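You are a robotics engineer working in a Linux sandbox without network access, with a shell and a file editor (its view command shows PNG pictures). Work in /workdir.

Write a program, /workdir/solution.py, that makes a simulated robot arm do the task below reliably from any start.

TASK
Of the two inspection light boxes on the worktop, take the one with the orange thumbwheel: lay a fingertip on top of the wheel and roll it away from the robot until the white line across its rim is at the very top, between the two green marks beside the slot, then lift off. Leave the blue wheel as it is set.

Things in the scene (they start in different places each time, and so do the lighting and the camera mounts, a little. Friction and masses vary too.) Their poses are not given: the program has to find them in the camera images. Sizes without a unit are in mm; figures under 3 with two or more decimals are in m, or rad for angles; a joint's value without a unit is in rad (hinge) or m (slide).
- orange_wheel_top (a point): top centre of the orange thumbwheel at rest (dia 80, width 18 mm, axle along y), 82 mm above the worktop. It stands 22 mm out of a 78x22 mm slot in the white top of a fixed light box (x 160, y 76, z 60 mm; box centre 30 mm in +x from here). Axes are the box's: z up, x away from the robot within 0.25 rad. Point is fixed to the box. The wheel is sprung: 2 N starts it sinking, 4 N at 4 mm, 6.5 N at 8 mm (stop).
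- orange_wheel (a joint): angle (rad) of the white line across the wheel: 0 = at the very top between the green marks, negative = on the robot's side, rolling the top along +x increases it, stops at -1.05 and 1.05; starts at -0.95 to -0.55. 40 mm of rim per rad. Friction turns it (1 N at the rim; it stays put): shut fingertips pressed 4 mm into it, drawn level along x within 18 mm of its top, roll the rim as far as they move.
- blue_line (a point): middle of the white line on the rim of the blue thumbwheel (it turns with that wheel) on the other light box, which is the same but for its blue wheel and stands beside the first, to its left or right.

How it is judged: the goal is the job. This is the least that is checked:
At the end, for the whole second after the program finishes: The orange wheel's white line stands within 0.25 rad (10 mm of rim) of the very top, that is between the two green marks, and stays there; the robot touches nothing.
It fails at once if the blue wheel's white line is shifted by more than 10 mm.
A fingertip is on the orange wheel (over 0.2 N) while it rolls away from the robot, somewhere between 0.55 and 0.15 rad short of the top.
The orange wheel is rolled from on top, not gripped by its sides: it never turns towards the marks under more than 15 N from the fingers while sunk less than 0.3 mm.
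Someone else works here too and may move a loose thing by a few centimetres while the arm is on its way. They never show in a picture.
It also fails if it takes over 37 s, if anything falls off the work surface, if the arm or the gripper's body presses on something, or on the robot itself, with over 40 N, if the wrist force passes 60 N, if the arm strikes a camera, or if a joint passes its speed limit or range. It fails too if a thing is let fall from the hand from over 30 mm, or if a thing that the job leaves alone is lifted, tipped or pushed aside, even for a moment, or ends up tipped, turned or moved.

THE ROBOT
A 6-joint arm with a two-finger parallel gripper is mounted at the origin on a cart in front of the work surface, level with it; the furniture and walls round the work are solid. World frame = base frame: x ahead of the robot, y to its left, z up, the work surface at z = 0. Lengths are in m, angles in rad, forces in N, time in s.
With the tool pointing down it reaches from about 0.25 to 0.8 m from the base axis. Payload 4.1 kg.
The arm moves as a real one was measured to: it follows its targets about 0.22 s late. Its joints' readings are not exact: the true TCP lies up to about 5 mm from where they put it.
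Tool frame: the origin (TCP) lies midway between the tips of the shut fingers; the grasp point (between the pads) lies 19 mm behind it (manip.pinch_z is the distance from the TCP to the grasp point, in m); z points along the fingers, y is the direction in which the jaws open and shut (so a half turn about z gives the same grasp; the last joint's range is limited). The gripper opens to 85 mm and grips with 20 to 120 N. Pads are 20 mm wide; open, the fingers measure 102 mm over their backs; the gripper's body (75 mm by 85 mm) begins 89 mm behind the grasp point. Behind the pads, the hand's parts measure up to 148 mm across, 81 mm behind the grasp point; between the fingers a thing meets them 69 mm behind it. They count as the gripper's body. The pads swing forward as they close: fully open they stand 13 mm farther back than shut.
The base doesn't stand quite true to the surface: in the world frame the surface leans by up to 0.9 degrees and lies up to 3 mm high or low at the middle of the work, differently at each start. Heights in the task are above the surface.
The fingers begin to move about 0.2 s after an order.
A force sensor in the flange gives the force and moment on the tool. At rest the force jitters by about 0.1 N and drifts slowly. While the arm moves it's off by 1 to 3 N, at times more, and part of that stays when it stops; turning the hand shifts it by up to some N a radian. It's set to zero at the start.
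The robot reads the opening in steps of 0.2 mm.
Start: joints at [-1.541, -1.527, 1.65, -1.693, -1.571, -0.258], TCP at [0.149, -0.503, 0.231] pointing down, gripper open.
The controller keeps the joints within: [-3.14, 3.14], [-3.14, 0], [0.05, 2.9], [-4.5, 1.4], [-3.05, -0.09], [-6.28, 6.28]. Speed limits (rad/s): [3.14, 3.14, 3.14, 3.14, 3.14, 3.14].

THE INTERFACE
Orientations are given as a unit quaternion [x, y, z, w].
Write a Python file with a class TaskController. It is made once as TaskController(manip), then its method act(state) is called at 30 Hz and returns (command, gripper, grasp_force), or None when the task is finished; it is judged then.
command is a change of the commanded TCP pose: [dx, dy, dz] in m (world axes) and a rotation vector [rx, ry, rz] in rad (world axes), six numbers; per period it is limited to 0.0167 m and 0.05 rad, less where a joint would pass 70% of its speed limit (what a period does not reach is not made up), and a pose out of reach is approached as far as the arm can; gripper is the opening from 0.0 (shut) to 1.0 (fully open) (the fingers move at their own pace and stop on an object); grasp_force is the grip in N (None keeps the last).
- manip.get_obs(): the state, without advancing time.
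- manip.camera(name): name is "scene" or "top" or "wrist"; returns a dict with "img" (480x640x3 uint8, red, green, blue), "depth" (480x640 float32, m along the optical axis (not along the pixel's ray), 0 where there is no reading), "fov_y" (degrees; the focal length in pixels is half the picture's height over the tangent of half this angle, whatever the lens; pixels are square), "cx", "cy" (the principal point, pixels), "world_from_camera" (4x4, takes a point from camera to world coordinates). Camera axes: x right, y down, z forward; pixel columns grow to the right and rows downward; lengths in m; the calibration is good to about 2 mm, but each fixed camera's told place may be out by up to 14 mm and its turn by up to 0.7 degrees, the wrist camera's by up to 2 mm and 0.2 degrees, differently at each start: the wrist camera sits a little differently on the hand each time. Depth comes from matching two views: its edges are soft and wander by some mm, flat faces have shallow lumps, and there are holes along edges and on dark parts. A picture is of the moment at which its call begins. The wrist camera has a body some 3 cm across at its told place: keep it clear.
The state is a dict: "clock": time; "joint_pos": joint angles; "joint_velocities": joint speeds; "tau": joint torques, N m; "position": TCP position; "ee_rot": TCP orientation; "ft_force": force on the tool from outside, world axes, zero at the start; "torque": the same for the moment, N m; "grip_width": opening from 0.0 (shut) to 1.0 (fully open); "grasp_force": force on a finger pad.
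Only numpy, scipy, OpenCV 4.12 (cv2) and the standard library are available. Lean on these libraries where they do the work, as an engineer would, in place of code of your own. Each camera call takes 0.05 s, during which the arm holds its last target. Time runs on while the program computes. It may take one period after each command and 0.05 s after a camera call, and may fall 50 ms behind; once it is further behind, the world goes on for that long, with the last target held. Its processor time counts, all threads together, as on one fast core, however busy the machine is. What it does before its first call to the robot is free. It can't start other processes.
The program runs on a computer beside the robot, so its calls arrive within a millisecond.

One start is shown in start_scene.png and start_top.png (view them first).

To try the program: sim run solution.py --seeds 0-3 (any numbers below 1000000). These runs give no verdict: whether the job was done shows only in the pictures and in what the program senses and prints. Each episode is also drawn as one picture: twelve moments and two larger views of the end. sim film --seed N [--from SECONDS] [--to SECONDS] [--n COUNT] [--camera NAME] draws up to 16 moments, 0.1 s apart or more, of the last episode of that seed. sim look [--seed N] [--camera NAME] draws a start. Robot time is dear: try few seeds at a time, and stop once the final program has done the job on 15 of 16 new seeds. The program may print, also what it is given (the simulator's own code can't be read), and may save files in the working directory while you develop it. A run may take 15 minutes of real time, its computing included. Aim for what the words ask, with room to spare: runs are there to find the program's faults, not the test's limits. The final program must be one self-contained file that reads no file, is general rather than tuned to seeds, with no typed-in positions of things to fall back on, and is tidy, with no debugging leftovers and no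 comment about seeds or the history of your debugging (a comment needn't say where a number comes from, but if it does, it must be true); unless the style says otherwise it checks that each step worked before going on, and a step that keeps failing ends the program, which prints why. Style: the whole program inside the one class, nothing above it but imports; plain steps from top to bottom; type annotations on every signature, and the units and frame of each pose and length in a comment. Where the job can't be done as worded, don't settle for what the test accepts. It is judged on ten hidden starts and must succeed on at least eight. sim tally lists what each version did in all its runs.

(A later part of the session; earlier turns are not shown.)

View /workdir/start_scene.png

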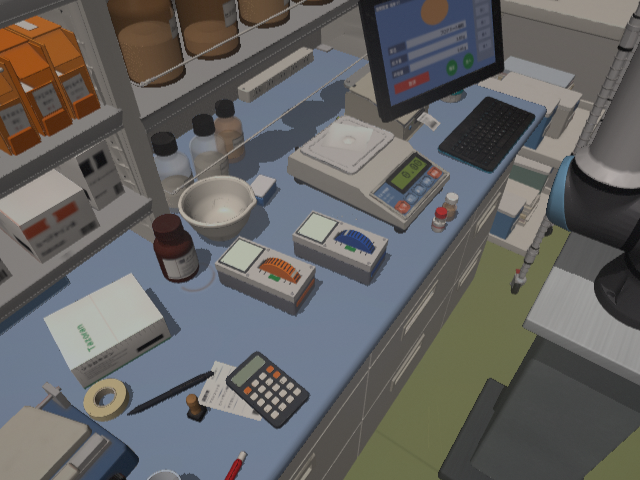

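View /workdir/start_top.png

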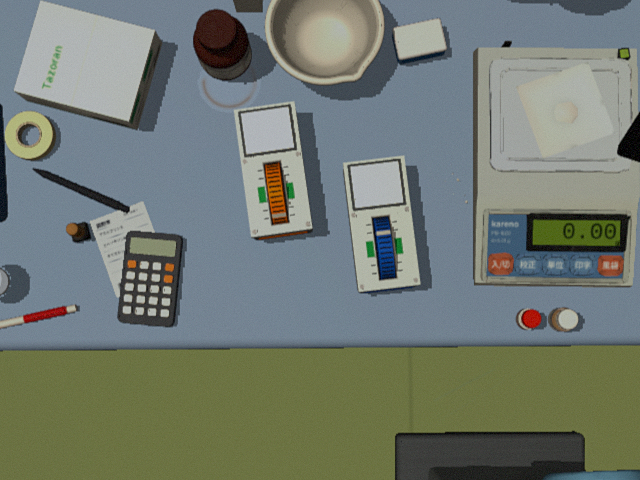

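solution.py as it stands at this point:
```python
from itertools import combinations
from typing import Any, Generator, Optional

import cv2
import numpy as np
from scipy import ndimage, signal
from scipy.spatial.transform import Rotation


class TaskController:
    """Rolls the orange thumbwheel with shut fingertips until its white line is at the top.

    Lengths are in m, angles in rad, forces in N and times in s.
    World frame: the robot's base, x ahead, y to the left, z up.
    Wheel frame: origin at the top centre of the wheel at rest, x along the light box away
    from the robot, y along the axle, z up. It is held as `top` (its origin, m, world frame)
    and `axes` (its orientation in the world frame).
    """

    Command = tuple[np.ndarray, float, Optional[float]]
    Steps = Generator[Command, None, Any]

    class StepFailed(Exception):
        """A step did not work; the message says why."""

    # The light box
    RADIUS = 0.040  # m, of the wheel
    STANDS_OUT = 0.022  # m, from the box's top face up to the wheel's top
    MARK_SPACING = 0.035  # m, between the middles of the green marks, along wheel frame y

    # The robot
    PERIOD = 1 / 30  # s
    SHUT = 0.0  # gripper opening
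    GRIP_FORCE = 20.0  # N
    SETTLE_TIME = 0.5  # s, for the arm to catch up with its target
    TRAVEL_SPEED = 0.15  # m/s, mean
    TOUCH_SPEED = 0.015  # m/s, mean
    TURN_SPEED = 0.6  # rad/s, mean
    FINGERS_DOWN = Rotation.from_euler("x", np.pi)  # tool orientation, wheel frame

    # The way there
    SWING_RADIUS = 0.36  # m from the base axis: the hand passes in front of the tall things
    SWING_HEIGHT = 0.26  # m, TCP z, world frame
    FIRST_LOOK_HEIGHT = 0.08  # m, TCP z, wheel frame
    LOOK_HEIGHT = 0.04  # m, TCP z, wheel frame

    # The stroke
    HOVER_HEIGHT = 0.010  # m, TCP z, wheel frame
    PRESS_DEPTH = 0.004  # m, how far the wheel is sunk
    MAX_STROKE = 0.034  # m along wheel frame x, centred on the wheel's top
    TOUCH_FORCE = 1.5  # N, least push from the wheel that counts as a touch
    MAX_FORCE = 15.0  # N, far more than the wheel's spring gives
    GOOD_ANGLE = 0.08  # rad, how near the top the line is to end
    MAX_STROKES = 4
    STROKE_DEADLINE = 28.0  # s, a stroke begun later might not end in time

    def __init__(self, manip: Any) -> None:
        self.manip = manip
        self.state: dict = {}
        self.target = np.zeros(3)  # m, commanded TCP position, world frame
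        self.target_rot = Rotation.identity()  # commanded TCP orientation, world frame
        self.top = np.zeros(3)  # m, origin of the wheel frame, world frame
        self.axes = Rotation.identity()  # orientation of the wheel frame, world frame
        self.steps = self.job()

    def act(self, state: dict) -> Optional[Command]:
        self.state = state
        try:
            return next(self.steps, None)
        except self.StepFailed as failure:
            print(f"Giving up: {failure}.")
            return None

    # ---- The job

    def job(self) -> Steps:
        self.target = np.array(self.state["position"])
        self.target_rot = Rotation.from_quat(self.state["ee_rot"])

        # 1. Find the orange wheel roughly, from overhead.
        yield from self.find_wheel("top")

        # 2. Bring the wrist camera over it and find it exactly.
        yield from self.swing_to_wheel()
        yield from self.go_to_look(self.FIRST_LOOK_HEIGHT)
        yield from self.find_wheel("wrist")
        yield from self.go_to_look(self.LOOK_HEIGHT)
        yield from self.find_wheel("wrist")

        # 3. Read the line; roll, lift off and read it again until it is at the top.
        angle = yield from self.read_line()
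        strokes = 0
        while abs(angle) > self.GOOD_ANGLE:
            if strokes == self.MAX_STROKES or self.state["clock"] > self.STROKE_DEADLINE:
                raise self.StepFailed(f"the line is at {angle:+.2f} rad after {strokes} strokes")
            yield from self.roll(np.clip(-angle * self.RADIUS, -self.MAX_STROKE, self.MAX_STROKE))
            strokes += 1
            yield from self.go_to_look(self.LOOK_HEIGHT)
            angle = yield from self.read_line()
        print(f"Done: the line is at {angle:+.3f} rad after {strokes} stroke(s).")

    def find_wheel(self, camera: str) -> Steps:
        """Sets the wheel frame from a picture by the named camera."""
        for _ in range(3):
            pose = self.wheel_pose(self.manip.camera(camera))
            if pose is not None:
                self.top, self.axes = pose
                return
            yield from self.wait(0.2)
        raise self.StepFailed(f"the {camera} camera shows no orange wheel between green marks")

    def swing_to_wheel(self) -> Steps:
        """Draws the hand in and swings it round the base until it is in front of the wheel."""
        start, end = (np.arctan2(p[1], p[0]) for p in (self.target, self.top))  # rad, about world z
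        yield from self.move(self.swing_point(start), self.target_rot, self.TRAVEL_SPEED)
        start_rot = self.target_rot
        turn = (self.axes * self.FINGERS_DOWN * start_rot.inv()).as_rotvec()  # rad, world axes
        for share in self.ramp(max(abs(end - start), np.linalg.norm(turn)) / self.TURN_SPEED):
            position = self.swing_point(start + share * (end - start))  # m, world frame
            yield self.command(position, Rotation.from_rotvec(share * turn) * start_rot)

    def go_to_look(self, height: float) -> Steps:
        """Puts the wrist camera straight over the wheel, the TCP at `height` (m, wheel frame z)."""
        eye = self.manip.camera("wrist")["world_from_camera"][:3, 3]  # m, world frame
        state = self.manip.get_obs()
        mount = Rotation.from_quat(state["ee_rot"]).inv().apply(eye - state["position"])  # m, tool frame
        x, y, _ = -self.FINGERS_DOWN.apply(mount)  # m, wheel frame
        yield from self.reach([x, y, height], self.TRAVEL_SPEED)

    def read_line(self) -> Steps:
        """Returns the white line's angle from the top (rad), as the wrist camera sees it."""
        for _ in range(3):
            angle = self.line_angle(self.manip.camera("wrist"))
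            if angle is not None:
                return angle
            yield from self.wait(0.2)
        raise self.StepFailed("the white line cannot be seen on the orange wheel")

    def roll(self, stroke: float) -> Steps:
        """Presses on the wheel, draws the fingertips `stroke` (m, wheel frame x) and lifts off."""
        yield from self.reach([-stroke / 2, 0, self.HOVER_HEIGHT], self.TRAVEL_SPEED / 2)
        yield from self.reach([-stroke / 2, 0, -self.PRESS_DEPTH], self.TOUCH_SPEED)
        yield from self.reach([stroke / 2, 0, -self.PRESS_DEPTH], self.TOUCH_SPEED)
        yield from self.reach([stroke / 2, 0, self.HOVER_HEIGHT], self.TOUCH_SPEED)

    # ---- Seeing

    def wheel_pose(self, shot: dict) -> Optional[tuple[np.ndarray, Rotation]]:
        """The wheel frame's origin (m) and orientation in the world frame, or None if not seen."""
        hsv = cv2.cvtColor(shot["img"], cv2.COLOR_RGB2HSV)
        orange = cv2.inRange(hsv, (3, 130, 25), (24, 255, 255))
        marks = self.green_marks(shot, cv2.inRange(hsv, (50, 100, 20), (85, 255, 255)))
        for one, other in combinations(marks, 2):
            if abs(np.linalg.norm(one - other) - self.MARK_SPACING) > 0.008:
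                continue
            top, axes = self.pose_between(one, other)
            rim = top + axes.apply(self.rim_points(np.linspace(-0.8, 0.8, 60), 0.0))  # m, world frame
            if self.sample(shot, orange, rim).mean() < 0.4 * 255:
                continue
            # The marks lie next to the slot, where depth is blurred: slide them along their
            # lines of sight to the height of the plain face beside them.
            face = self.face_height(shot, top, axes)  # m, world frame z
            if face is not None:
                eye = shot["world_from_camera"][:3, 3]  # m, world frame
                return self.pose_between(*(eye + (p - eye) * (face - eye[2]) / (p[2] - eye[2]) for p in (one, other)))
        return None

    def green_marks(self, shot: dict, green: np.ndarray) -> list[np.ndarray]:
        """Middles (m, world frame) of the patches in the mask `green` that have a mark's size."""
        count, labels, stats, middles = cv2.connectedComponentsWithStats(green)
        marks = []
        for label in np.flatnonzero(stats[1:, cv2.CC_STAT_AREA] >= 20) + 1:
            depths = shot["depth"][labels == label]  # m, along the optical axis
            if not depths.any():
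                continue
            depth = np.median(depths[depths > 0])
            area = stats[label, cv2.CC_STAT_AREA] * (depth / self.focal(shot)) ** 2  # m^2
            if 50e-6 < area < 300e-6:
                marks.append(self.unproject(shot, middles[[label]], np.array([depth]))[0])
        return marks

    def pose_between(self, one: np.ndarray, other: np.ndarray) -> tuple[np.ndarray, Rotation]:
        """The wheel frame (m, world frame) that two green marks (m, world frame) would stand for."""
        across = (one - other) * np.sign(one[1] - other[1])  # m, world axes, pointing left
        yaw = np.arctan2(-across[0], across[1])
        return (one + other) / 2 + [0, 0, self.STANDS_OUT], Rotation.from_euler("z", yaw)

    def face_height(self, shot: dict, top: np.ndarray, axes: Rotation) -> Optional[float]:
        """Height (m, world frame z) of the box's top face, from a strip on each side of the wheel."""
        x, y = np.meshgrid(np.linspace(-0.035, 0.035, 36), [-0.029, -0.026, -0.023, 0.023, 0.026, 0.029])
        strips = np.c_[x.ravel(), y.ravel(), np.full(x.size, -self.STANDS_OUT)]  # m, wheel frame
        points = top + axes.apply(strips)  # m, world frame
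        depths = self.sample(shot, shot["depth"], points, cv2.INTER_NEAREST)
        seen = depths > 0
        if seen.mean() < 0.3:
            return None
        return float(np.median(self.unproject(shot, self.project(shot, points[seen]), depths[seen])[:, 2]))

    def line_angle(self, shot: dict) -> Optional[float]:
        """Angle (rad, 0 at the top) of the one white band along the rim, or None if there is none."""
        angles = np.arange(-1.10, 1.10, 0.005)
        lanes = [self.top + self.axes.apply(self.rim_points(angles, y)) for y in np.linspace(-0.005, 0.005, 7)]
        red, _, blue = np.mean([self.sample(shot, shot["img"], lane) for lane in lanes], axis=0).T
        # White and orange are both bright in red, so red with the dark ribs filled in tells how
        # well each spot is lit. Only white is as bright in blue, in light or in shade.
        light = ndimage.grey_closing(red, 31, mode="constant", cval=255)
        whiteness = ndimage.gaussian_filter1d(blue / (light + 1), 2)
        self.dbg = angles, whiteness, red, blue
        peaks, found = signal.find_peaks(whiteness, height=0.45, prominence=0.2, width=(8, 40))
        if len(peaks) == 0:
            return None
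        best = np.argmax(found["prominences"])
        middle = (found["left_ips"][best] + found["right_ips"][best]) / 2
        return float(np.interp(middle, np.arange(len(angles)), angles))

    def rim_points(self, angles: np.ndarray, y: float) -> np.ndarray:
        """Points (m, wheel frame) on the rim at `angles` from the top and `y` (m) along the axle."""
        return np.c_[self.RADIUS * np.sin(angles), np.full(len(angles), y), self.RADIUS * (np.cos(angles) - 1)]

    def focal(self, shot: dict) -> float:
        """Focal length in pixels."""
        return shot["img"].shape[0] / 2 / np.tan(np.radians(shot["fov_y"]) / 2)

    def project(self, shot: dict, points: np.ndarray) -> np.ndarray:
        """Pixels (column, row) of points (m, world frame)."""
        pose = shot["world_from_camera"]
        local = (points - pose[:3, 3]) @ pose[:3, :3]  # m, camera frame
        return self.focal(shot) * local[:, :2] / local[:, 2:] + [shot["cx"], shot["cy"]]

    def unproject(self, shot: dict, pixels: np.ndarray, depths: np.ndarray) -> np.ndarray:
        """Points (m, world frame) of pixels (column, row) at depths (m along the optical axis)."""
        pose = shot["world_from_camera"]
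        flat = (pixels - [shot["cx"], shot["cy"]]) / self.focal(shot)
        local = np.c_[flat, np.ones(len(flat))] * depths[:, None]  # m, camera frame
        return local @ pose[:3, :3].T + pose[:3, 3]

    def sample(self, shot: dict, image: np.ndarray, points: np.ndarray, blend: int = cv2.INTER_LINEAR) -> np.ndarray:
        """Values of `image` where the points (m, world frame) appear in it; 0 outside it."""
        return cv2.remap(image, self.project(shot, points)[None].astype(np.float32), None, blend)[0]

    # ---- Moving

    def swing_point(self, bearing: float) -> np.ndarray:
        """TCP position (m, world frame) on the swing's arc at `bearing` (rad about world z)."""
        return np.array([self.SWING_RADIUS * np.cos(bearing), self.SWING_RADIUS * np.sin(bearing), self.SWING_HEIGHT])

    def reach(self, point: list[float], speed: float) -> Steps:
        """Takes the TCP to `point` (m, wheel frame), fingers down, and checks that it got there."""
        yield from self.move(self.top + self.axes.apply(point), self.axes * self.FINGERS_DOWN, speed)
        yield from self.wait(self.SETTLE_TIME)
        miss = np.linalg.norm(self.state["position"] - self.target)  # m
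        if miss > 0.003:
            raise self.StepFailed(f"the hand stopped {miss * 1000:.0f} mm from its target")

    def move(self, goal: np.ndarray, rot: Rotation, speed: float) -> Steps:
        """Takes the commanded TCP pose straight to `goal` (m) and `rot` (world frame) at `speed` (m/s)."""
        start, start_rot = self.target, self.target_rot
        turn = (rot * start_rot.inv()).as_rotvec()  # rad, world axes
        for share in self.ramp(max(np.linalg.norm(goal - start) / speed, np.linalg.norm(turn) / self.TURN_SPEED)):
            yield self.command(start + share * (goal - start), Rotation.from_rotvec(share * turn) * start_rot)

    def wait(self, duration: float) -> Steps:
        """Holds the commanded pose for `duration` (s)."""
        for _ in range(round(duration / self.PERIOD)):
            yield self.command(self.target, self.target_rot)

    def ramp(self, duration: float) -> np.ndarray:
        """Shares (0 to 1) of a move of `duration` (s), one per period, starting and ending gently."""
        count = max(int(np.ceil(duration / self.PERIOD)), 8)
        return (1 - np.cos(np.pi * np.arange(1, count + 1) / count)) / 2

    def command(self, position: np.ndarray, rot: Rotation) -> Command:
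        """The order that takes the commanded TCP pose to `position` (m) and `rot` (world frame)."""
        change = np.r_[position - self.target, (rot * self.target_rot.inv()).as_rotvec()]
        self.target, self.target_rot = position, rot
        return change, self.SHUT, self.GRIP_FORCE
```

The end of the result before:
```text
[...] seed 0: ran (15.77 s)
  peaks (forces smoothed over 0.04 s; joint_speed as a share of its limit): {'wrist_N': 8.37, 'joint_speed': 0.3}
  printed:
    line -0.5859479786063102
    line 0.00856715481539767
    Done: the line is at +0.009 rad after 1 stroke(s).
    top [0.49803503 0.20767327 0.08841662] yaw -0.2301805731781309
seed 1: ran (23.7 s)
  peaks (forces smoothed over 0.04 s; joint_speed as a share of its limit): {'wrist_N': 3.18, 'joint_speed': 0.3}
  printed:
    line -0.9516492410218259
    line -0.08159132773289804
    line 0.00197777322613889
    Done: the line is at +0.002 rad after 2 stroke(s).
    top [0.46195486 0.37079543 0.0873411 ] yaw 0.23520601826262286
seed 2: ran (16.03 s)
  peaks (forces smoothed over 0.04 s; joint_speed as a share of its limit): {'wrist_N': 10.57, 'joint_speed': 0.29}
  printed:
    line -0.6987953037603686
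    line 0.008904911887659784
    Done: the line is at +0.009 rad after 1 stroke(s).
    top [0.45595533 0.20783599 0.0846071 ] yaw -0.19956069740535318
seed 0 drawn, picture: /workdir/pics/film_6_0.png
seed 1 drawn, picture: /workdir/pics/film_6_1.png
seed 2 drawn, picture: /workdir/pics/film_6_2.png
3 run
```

```bash
cd /workdir; cat > pl.py <<'E'
import pickle,glob,numpy as np,cv2,sys
fs=sorted(glob.glob('run_*'))
rows=[]
for f in fs:
    L,_=pickle.load(open(f,'rb')); im=np.full((300,1500,3),255,np.uint8)
    X=((L[:,0]-7)*85).astype(int)
    for g in range(-10,15,2): cv2.line(im,(0,180-g*12),(1500,180-g*12),(220,220,220) if g else (0,0,0)); cv2.putText(im,str(g),(0,180-g*12),0,.4,(0,0,0))
    for y,c in ((L[:,6],(0,0,255)),(L[:,4],(0,160,0)),(L[:,5],(200,200,0)),(L[:,3]*1000,(255,0,0)),(L[:,1]*500,(150,150,150))):
        cv2.polylines(im,[np.c_[X,180-y*12].astype(np.int32)],False,c)
    cv2.putText(im,f,(30,20),0,.5,(0,0,0)); rows.append(im)
cv2.imwrite('m.png',np.vstack(rows))
E
python3 pl.py
```

View /workdir/m.png

View /workdir/pics/film_6_2.png

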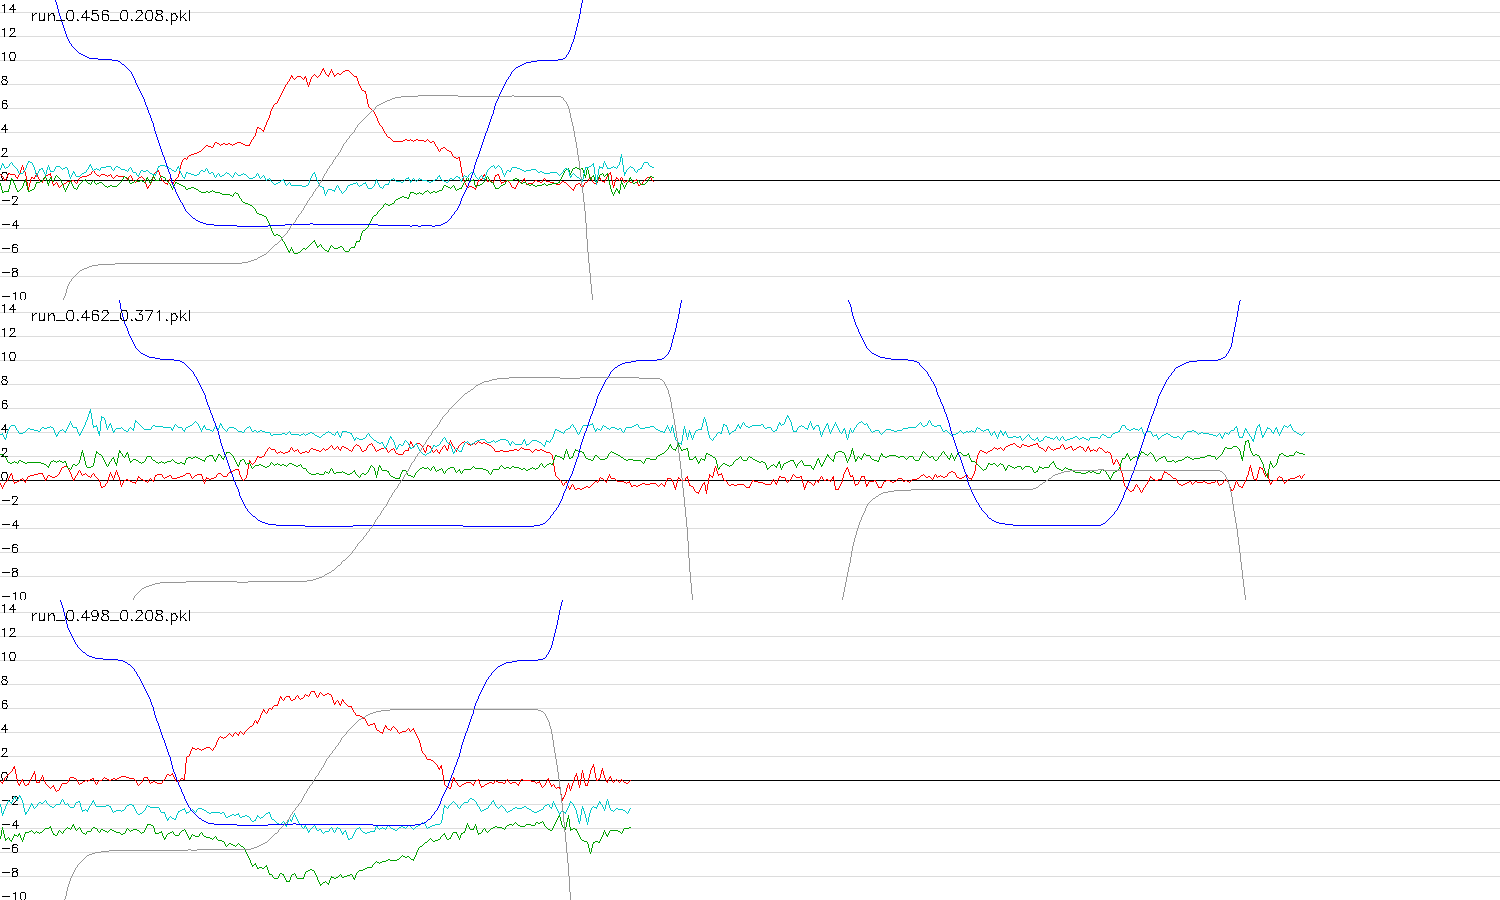

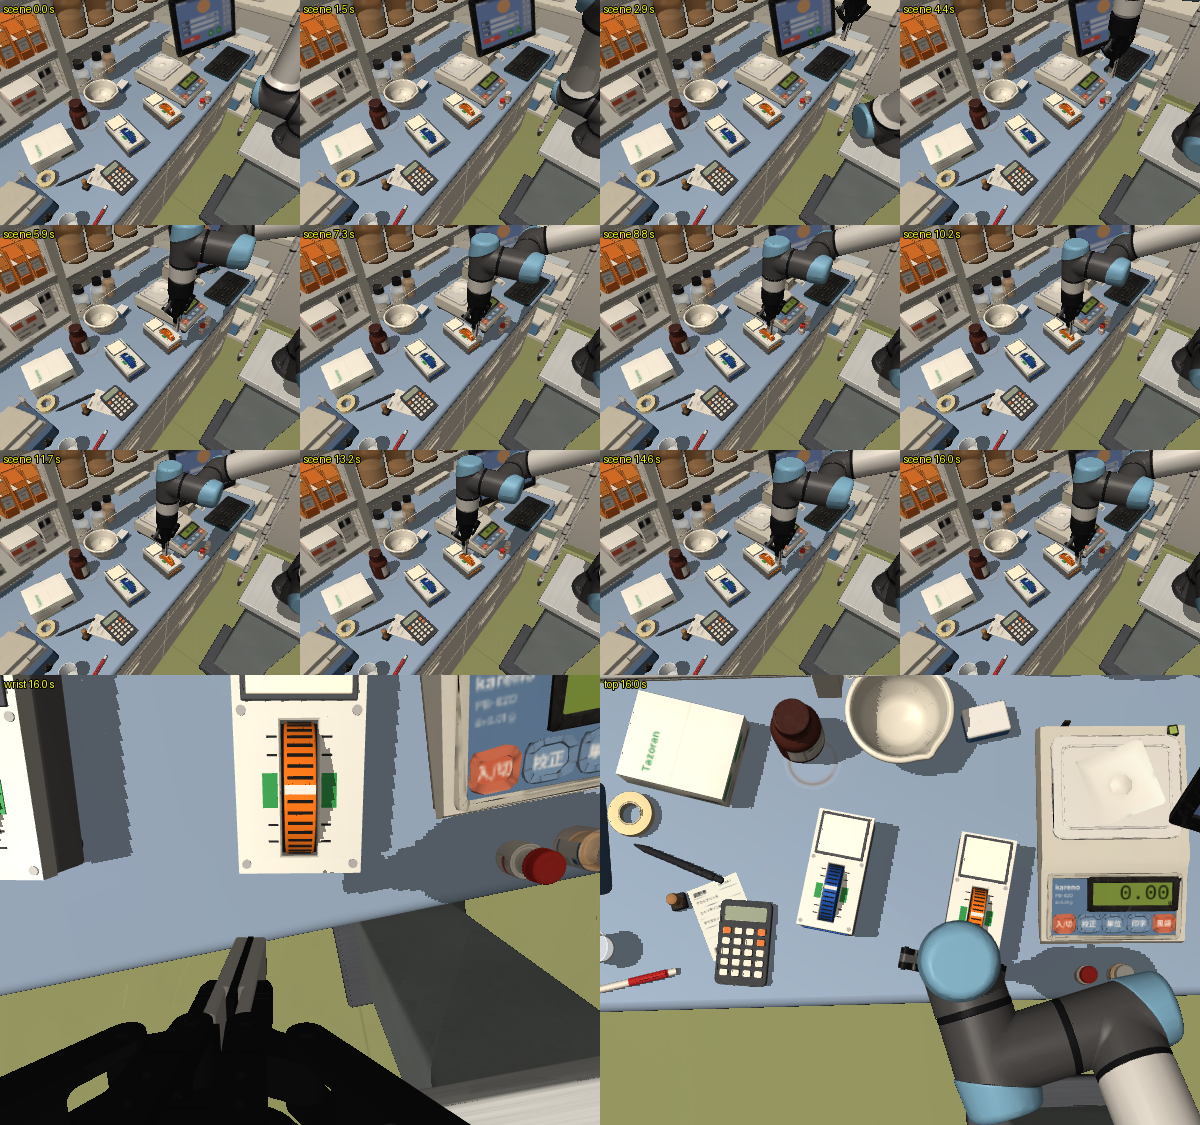

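```bash
cd /workdir; rm run_*; cat solution.py tail.py > exp.py; cat >> exp.py <<'E'
    def roll(s, stroke):
        yield from s.reach([0,0,0.004],0.08)
        yield from s.reach([0,0,-0.006],0.004)
        yield from s.reach([0,0,-0.002],0.01)
        yield from s.reach([0.012,0,-0.002],0.015)
        yield from s.reach([0.012,0,-0.004],0.015)
        yield from s.reach([0.0,0,-0.004],0.015)
        yield from s.reach([0.012,0,-0.004],0.006)
        yield from s.reach([0.012,0,0.004],0.02)
        yield from s.reach([-0.012,0,0.004],0.05)
        yield from s.reach([-0.012,0,-0.003],0.02)
        yield from s.reach([0.004,0,-0.003],0.015)
        yield from s.reach([0.004,0,0.01],0.02)
        raise s.StepFailed('exp')
E
sim run exp.py --seeds 2; sed -i 's/\*85)/*75)/' pl.py; python3 pl.py
```

View /workdir/m.png

```text
seed 2: ran (24.97 s)
  peaks (forces smoothed over 0.04 s; joint_speed as a share of its limit): {'wrist_N': 33.7, 'joint_speed': 0.29}
  printed:
    line -0.6987953037603686
    Giving up: exp.
    top [0.45595533 0.20783599 0.0846071 ] yaw -0.19956069740535318
seed 2 drawn, picture: /workdir/pics/film_7_2.png
1 run
```

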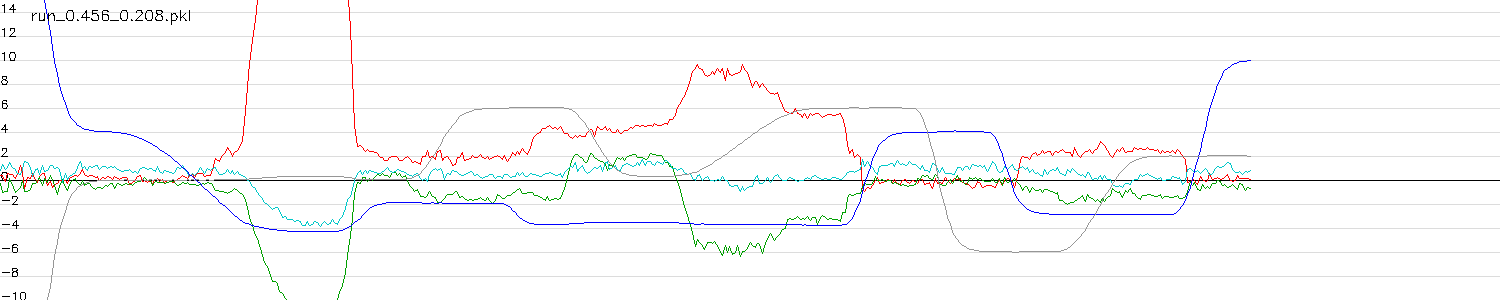

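```bash
cd /workdir; rm -f run_*; python3 - <<'E'
s=open('solution.py').read()
a=s.index("    # The light box\n"); b=s.index("    # ---- Seeing")
s=s[:a]+'''    # The light box
    RADIUS = 0.040  # m, of the wheel
    STANDS_OUT = 0.022  # m, from the box's top face up to the wheel's top
    MARK_SPACING = 0.035  # m, between the middles of the green marks, along wheel frame y

    # The robot
    PERIOD = 1 / 30  # s
    SHUT = 0.0  # gripper opening
    GRIP_FORCE = 20.0  # N
    PAD_HALF_WIDTH = 0.010  # m, along tool frame x
    FINGERS_DOWN = Rotation.from_euler("x", np.pi)  # tool orientation, wheel frame
    SETTLE_TIME = 0.5  # s, for the arm to catch up with its target
    TRAVEL_SPEED = 0.15  # m/s, mean
    NEAR_SPEED = 0.05  # m/s, mean, close to the wheel
    ROLL_SPEED = 0.02  # m/s, mean
    FEEL_SPEED = 0.004  # m/s
    TURN_SPEED = 0.6  # rad/s, mean

    # The way there
    SWING_RADIUS = 0.36  # m from the base axis: the hand passes in front of the tall things
    SWING_HEIGHT = 0.26  # m, TCP z, world frame
    FAR_LOOKS = (0.08, 0.11, 0.14)  # m, TCP z, wheel frame; tried in turn
    NEAR_LOOKS = (0.04, 0.07, 0.10)  # m, TCP z, wheel frame; tried in turn

    # The stroke
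    CLEAR_HEIGHT = 0.020  # m, TCP z, wheel frame, for moving across the wheel
    FEEL_FROM, FEEL_TO = 0.004, -0.007  # m, TCP z, wheel frame, between which the rim is sought
    PRESS_DEPTH = 0.0015  # m the wheel is sunk: its underside is only 2 mm above the worktop
    MAX_STROKE = 0.036  # m along wheel frame x, centred on the wheel's top
    TOUCH_FORCE = 1.3  # N, least upward push that counts as a touch
    MAX_FORCE = 14.0  # N, far more than the wheel's spring gives
    GOOD_ANGLE = 0.08  # rad, how near the top the line is to end
    STROKE_DEADLINE = 26.0  # s, a stroke begun later might not end in time

    def __init__(self, manip: Any) -> None:
        self.manip = manip
        self.state: dict = {}
        self.target = np.zeros(3)  # m, commanded TCP position, world frame
        self.target_rot = Rotation.identity()  # commanded TCP orientation, world frame
        self.top = np.zeros(3)  # m, origin of the wheel frame, world frame
        self.axes = Rotation.identity()  # orientation of the wheel frame, world frame
        self.free_force = np.zeros(3)  # N, force reading with nothing touched, world axes
        self.steps = self.job()

    def act(self, state: dict) -> Optional[Command]:
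        self.state = state
        try:
            return next(self.steps, None)
        except self.StepFailed as failure:
            print(f"Giving up: {failure}.")
            return None

    # ---- The job

    def job(self) -> Steps:
        self.target = np.array(self.state["position"])
        self.target_rot = Rotation.from_quat(self.state["ee_rot"])

        # 1. Find the orange wheel roughly, from overhead.
        yield from self.find_from_overhead()

        # 2. Shut the fingers and bring the wrist camera over the wheel.
        yield from self.swing_to_wheel()
        if self.state["grip_width"] > 0.05:
            raise self.StepFailed("the fingers did not shut")
        yield from self.look(self.FAR_LOOKS)

        # 3. Find the wheel exactly and read its line.
        angle = yield from self.look(self.NEAR_LOOKS)

        # 4. Roll, lift off and read the line again, until it is at the top.
        while abs(angle) > self.GOOD_ANGLE:
            if self.state["clock"] > self.STROKE_DEADLINE:
                raise self.StepFailed(f"the line is at {angle:+.2f} rad, with no time for another stroke")
            yield from self.roll(np.clip(-angle * self.RADIUS, -self.MAX_STROKE, self.MAX_STROKE))
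            angle = yield from self.look(self.NEAR_LOOKS)
        print(f"Done: the line is at {angle:+.3f} rad.")

    def find_from_overhead(self) -> Steps:
        """Sets the wheel frame from the top camera's picture."""
        for _ in range(3):
            pose = self.wheel_pose(self.manip.camera("top"))
            if pose is not None:
                self.top, self.axes = pose
                return
            yield from self.wait(0.2)
        raise self.StepFailed("the top camera shows no orange wheel between green marks")

    def swing_to_wheel(self) -> Steps:
        """Draws the hand in and swings it round the base until it is in front of the wheel."""
        start, end = (np.arctan2(p[1], p[0]) for p in (self.target, self.top))  # rad, about world z
        yield from self.move(self.swing_point(start), self.target_rot, self.TRAVEL_SPEED)
        start_rot = self.target_rot
        turn = (self.axes * self.FINGERS_DOWN * start_rot.inv()).as_rotvec()  # rad, world axes
        for share in self.ramp(max(abs(end - start), np.linalg.norm(turn)) / self.TURN_SPEED):
            position = self.swing_point(start + share * (end - start))  # m, world frame
            yield self.command(position, Rotation.from_rotvec(share * turn) * start_rot)

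    def look(self, heights: tuple[float, ...]) -> Steps:
        """Renews the wheel frame with the wrist camera and returns the line's angle (rad).

        The camera stands straight over the wheel, with the TCP at the first of `heights`
        (m, wheel frame z) from which both the wheel and its line are seen.
        """
        x, y, _ = -self.FINGERS_DOWN.apply(self.camera_mount())  # m, TCP, wheel frame
        for height in heights:
            yield from self.reach([x, y, height], self.TRAVEL_SPEED)
            shot = self.manip.camera("wrist")
            pose = self.wheel_pose(shot)
            if pose is None:
                continue
            self.top, self.axes = pose
            angle = self.line_angle(shot)
            if angle is not None:
                return angle
        raise self.StepFailed("the wrist camera does not show the orange wheel with its white line")

    def roll(self, stroke: float) -> Steps:
        """Lays the fingertips on the wheel, draws them `stroke` (m, wheel frame x) and lifts off."""
        start = -stroke / 2  # m, wheel frame x
        yield from self.glide([start, 0, self.CLEAR_HEIGHT], self.TRAVEL_SPEED)
        yield from self.reach([start, 0, self.FEEL_FROM], self.NEAR_SPEED)
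        try:
            level = yield from self.touch_down(start)
            for share in self.ramp(abs(stroke) / self.ROLL_SPEED):
                yield from self.press(start + share * stroke, level)
            for _ in range(round(self.SETTLE_TIME / self.PERIOD)):
                yield from self.press(start + stroke, level)
        except self.StepFailed:
            yield from self.lift_off()
            raise
        yield from self.lift_off()

    def touch_down(self, x: float) -> Steps:
        """Feels down for the rim at `x` (m, wheel frame) and presses on it.

        Returns the pressing level: the TCP's z (m, wheel frame) were it over the wheel's top.
        """
        self.free_force = yield from self.mean_force()
        level = self.FEEL_FROM
        touches = []  # m, measured TCP z, wheel frame, in successive periods with a touch
        while level > self.FEEL_TO:
            level -= self.FEEL_SPEED * self.PERIOD
            yield from self.press(x, level)
            if self.state["ft_force"][2] - self.free_force[2] < self.TOUCH_FORCE:
                touches = []
                continue
            touches.append(self.state["position"][2] - self.top[2])
            if len(touches) < 3:
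                continue
            level = touches[0] + self.rim_drop(x) - self.PRESS_DEPTH
            yield from self.press(x, level)
            yield from self.wait(self.SETTLE_TIME / 2)
            force = yield from self.mean_force()  # N, world axes
            if force[2] - self.free_force[2] > self.TOUCH_FORCE:
                return level
            touches = []
        raise self.StepFailed("the fingertips did not feel the wheel")

    def press(self, x: float, level: float) -> Steps:
        """One period of following the rim's curve at `x` and `level` (m, wheel frame), force guarded."""
        yield self.command(self.top + self.axes.apply([x, 0, level - self.rim_drop(x)]), self.target_rot)
        force = np.linalg.norm(self.state["ft_force"] - self.free_force)  # N
        if force > self.MAX_FORCE:
            raise self.StepFailed(f"the fingertips met {force:.0f} N on the wheel")

    def lift_off(self) -> Steps:
        """Raises the fingertips straight up, clear of the wheel."""
        x, y, _ = self.axes.inv().apply(self.target - self.top)  # m, wheel frame
        yield from self.reach([x, y, self.CLEAR_HEIGHT], self.NEAR_SPEED)

    def rim_drop(self, x: float) -> float:
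        """How far (m) below the wheel's top the flat fingertips meet the rim, TCP at `x` (m, wheel frame)."""
        overhang = max(abs(x) - self.PAD_HALF_WIDTH, 0.0)  # m, from the top to the pads' edge
        return self.RADIUS - np.sqrt(self.RADIUS**2 - overhang**2)

    def mean_force(self) -> Steps:
        """Holds still briefly and returns the mean force reading (N, world axes)."""
        readings = []
        for _ in range(6):
            yield self.command(self.target, self.target_rot)
            readings.append(self.state["ft_force"])
        return np.mean(readings, axis=0)

'''+s[b:]
s=s.replace('''    # ---- Seeing

''','''    # ---- Seeing

    def camera_mount(self) -> np.ndarray:
        """The wrist camera's place (m, tool frame)."""
        state = self.manip.get_obs()
        eye = self.manip.camera("wrist")["world_from_camera"][:3, 3]  # m, world frame
        return Rotation.from_quat(state["ee_rot"]).inv().apply(eye - state["position"])

''')
s=s.replace('''        x, y, _ = -self.FINGERS_DOWN.apply(self.camera_mount())''','''        x, y, _ = -self.FINGERS_DOWN.apply(self.mount)''')
s=s.replace('''        self.free_force = np.zeros(3)''','''        self.mount = np.zeros(3)  # m, place of the wrist camera, tool frame
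        self.free_force = np.zeros(3)''')
s=s.replace('''self.state["ee_rot"])

        # 1.''','''self.state["ee_rot"])
        eye = self.manip.camera("wrist")["world_from_camera"][:3, 3]  # m, world frame
        self.mount = self.target_rot.inv().apply(eye - self.target)

        # 1.''')
a=s.index("    def camera_mount"); b=s.index("    def wheel_pose"); s=s[:a]+s[b:]
s=s.replace('''        """Takes the TCP to `point` (m, wheel frame), fingers down, and checks that it got there."""
        yield from self.move(self.top + self.axes.apply(point), self.axes * self.FINGERS_DOWN, speed)
''','''        """Glides to `point` (m, wheel frame) at `speed` (m/s) and checks that the TCP got there."""
        yield from self.glide(point, speed)
''')
s=s.replace('''    def move(self, goal''','''    def glide(self, point: list[float], speed: float) -> Steps:
        """Takes the commanded TCP to `point` (m, wheel frame) at `speed` (m/s), fingers down."""
        yield from self.move(self.top + self.axes.apply(point), self.axes * self.FINGERS_DOWN, speed)

    def move(self, goal''')
s=s.replace("        self.dbg = angles, whiteness, red, blue\n","")
s=s.replace("(3, 130, 25)","(3, 110, 25)").replace("(50, 100, 20)","(48, 80, 20)")
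s=s.replace("count, labels, stats, middles","_, labels, stats, middles")
s=s.replace('''                return self.pose_between(*(eye + (p - eye) * (face - eye[2]) / (p[2] - eye[2]) for p in (one, other)))
''','''                one, other = (eye + (p - eye) * (face - eye[2]) / (p[2] - eye[2]) for p in (one, other))
                return self.pose_between(one, other)
''')
s=s.replace('''for y in np.linspace(-0.005, 0.005, 7)]
''','''for y in offsets]  # m, world frame
''').replace('''        angles = np.arange(-1.10, 1.10, 0.005)
''','''        angles = np.arange(-1.10, 1.10, 0.005)  # rad, the part of the rim above the slot
        offsets = np.linspace(-0.005, 0.005, 7)  # m, wheel frame y
''').replace("of the one white band along the rim","of the white band across the rim")
s=s.replace("depth = np.median(depths[depths > 0])","depth = np.median(depths[depths > 0])  # m, along the optical axis")
s=s.replace("points, cv2.INTER_NEAREST)","points, cv2.INTER_NEAREST)  # m, along the optical axis")
s=s.replace('''        level = self.FEEL_FROM
''','''        level = self.FEEL_FROM  # m, wheel frame z
''').replace("level = yield from self.touch_down(start)","level = yield from self.touch_down(start)  # m, wheel frame z")
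open('solution.py','w').write(s)
E
cat >> tail.py <<'E'
    def touch_down(s,x):
        l=yield from super().touch_down(x); print('level',l); return l
E
cat solution.py tail.py > dev.py; sim run dev.py --seeds 1-5; python3 pl.py
```

View /workdir/m.png

```text
seed 1: ran (16.92 s)
  peaks (forces smoothed over 0.04 s; joint_speed as a share of its limit): {'wrist_N': 3.23, 'joint_speed': 0.3}
  printed:
    line -0.9548108135830341
    line -0.9547034817001988
    level -0.0032642021985596057
    line -0.03270372933242011
    Done: the line is at -0.033 rad.
    top [0.46183902 0.37080514 0.08725754] yaw 0.23581876783652098
seed 2: ran (15.72 s)
  peaks (forces smoothed over 0.04 s; joint_speed as a share of its limit): {'wrist_N': 2.74, 'joint_speed': 0.29}
  printed:
    line -0.6956872646392475
    line -0.6994514029896969
    level -0.003280585628669458
    line 0.00849673656688411
    Done: the line is at +0.008 rad.
    top [0.4559034  0.20791878 0.08461901] yaw -0.2001910726809594
seed 3: ran (16.68 s)
  peaks (forces smoothed over 0.04 s; joint_speed as a share of its limit): {'wrist_N': 2.73, 'joint_speed': 0.3}
  printed:
    line -0.9286719664969919
    line -0.9262963545579013
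    level -0.002615219864787201
    line -0.01175624830195188
    Done: the line is at -0.012 rad.
    top [0.43682748 0.3751322  0.08362898] yaw 0.047666701294283756
seed 4: ran (15.42 s)
  peaks (forces smoothed over 0.04 s; joint_speed as a share of its limit): {'wrist_N': 2.65, 'joint_speed': 0.29}
  printed:
    line -0.743211538285701
    line -0.7480536467165858
    level -0.000876478242685766
    line 0.01602874855980431
    Done: the line is at +0.016 rad.
    top [0.53360391 0.21966559 0.08744601] yaw -0.20776644545058787
seed 5: ran (16.15 s)
  peaks (forces smoothed over 0.04 s; joint_speed as a share of its limit): {'wrist_N': 3.25, 'joint_speed': 0.3}
  printed:
    line -0.5592175816553343
    line -0.5621933206414857
    level -0.0026553532222058003
    line 0.005631228183811961
    Done: the line is at +0.006 rad.
    top [0.43495274 0.37482045 0.08599475] yaw -0.09458015262166643
seed 1 drawn, picture: /workdir/pics/film_12_1.png
seed 2 drawn, picture: /workdir/pics/film_12_2.png
seed 3 drawn, picture: /workdir/pics/film_12_3.png
seed 4 drawn, picture: /workdir/pics/film_12_4.png
seed 5 drawn, picture: /workdir/pics/film_12_5.png
5 run
```

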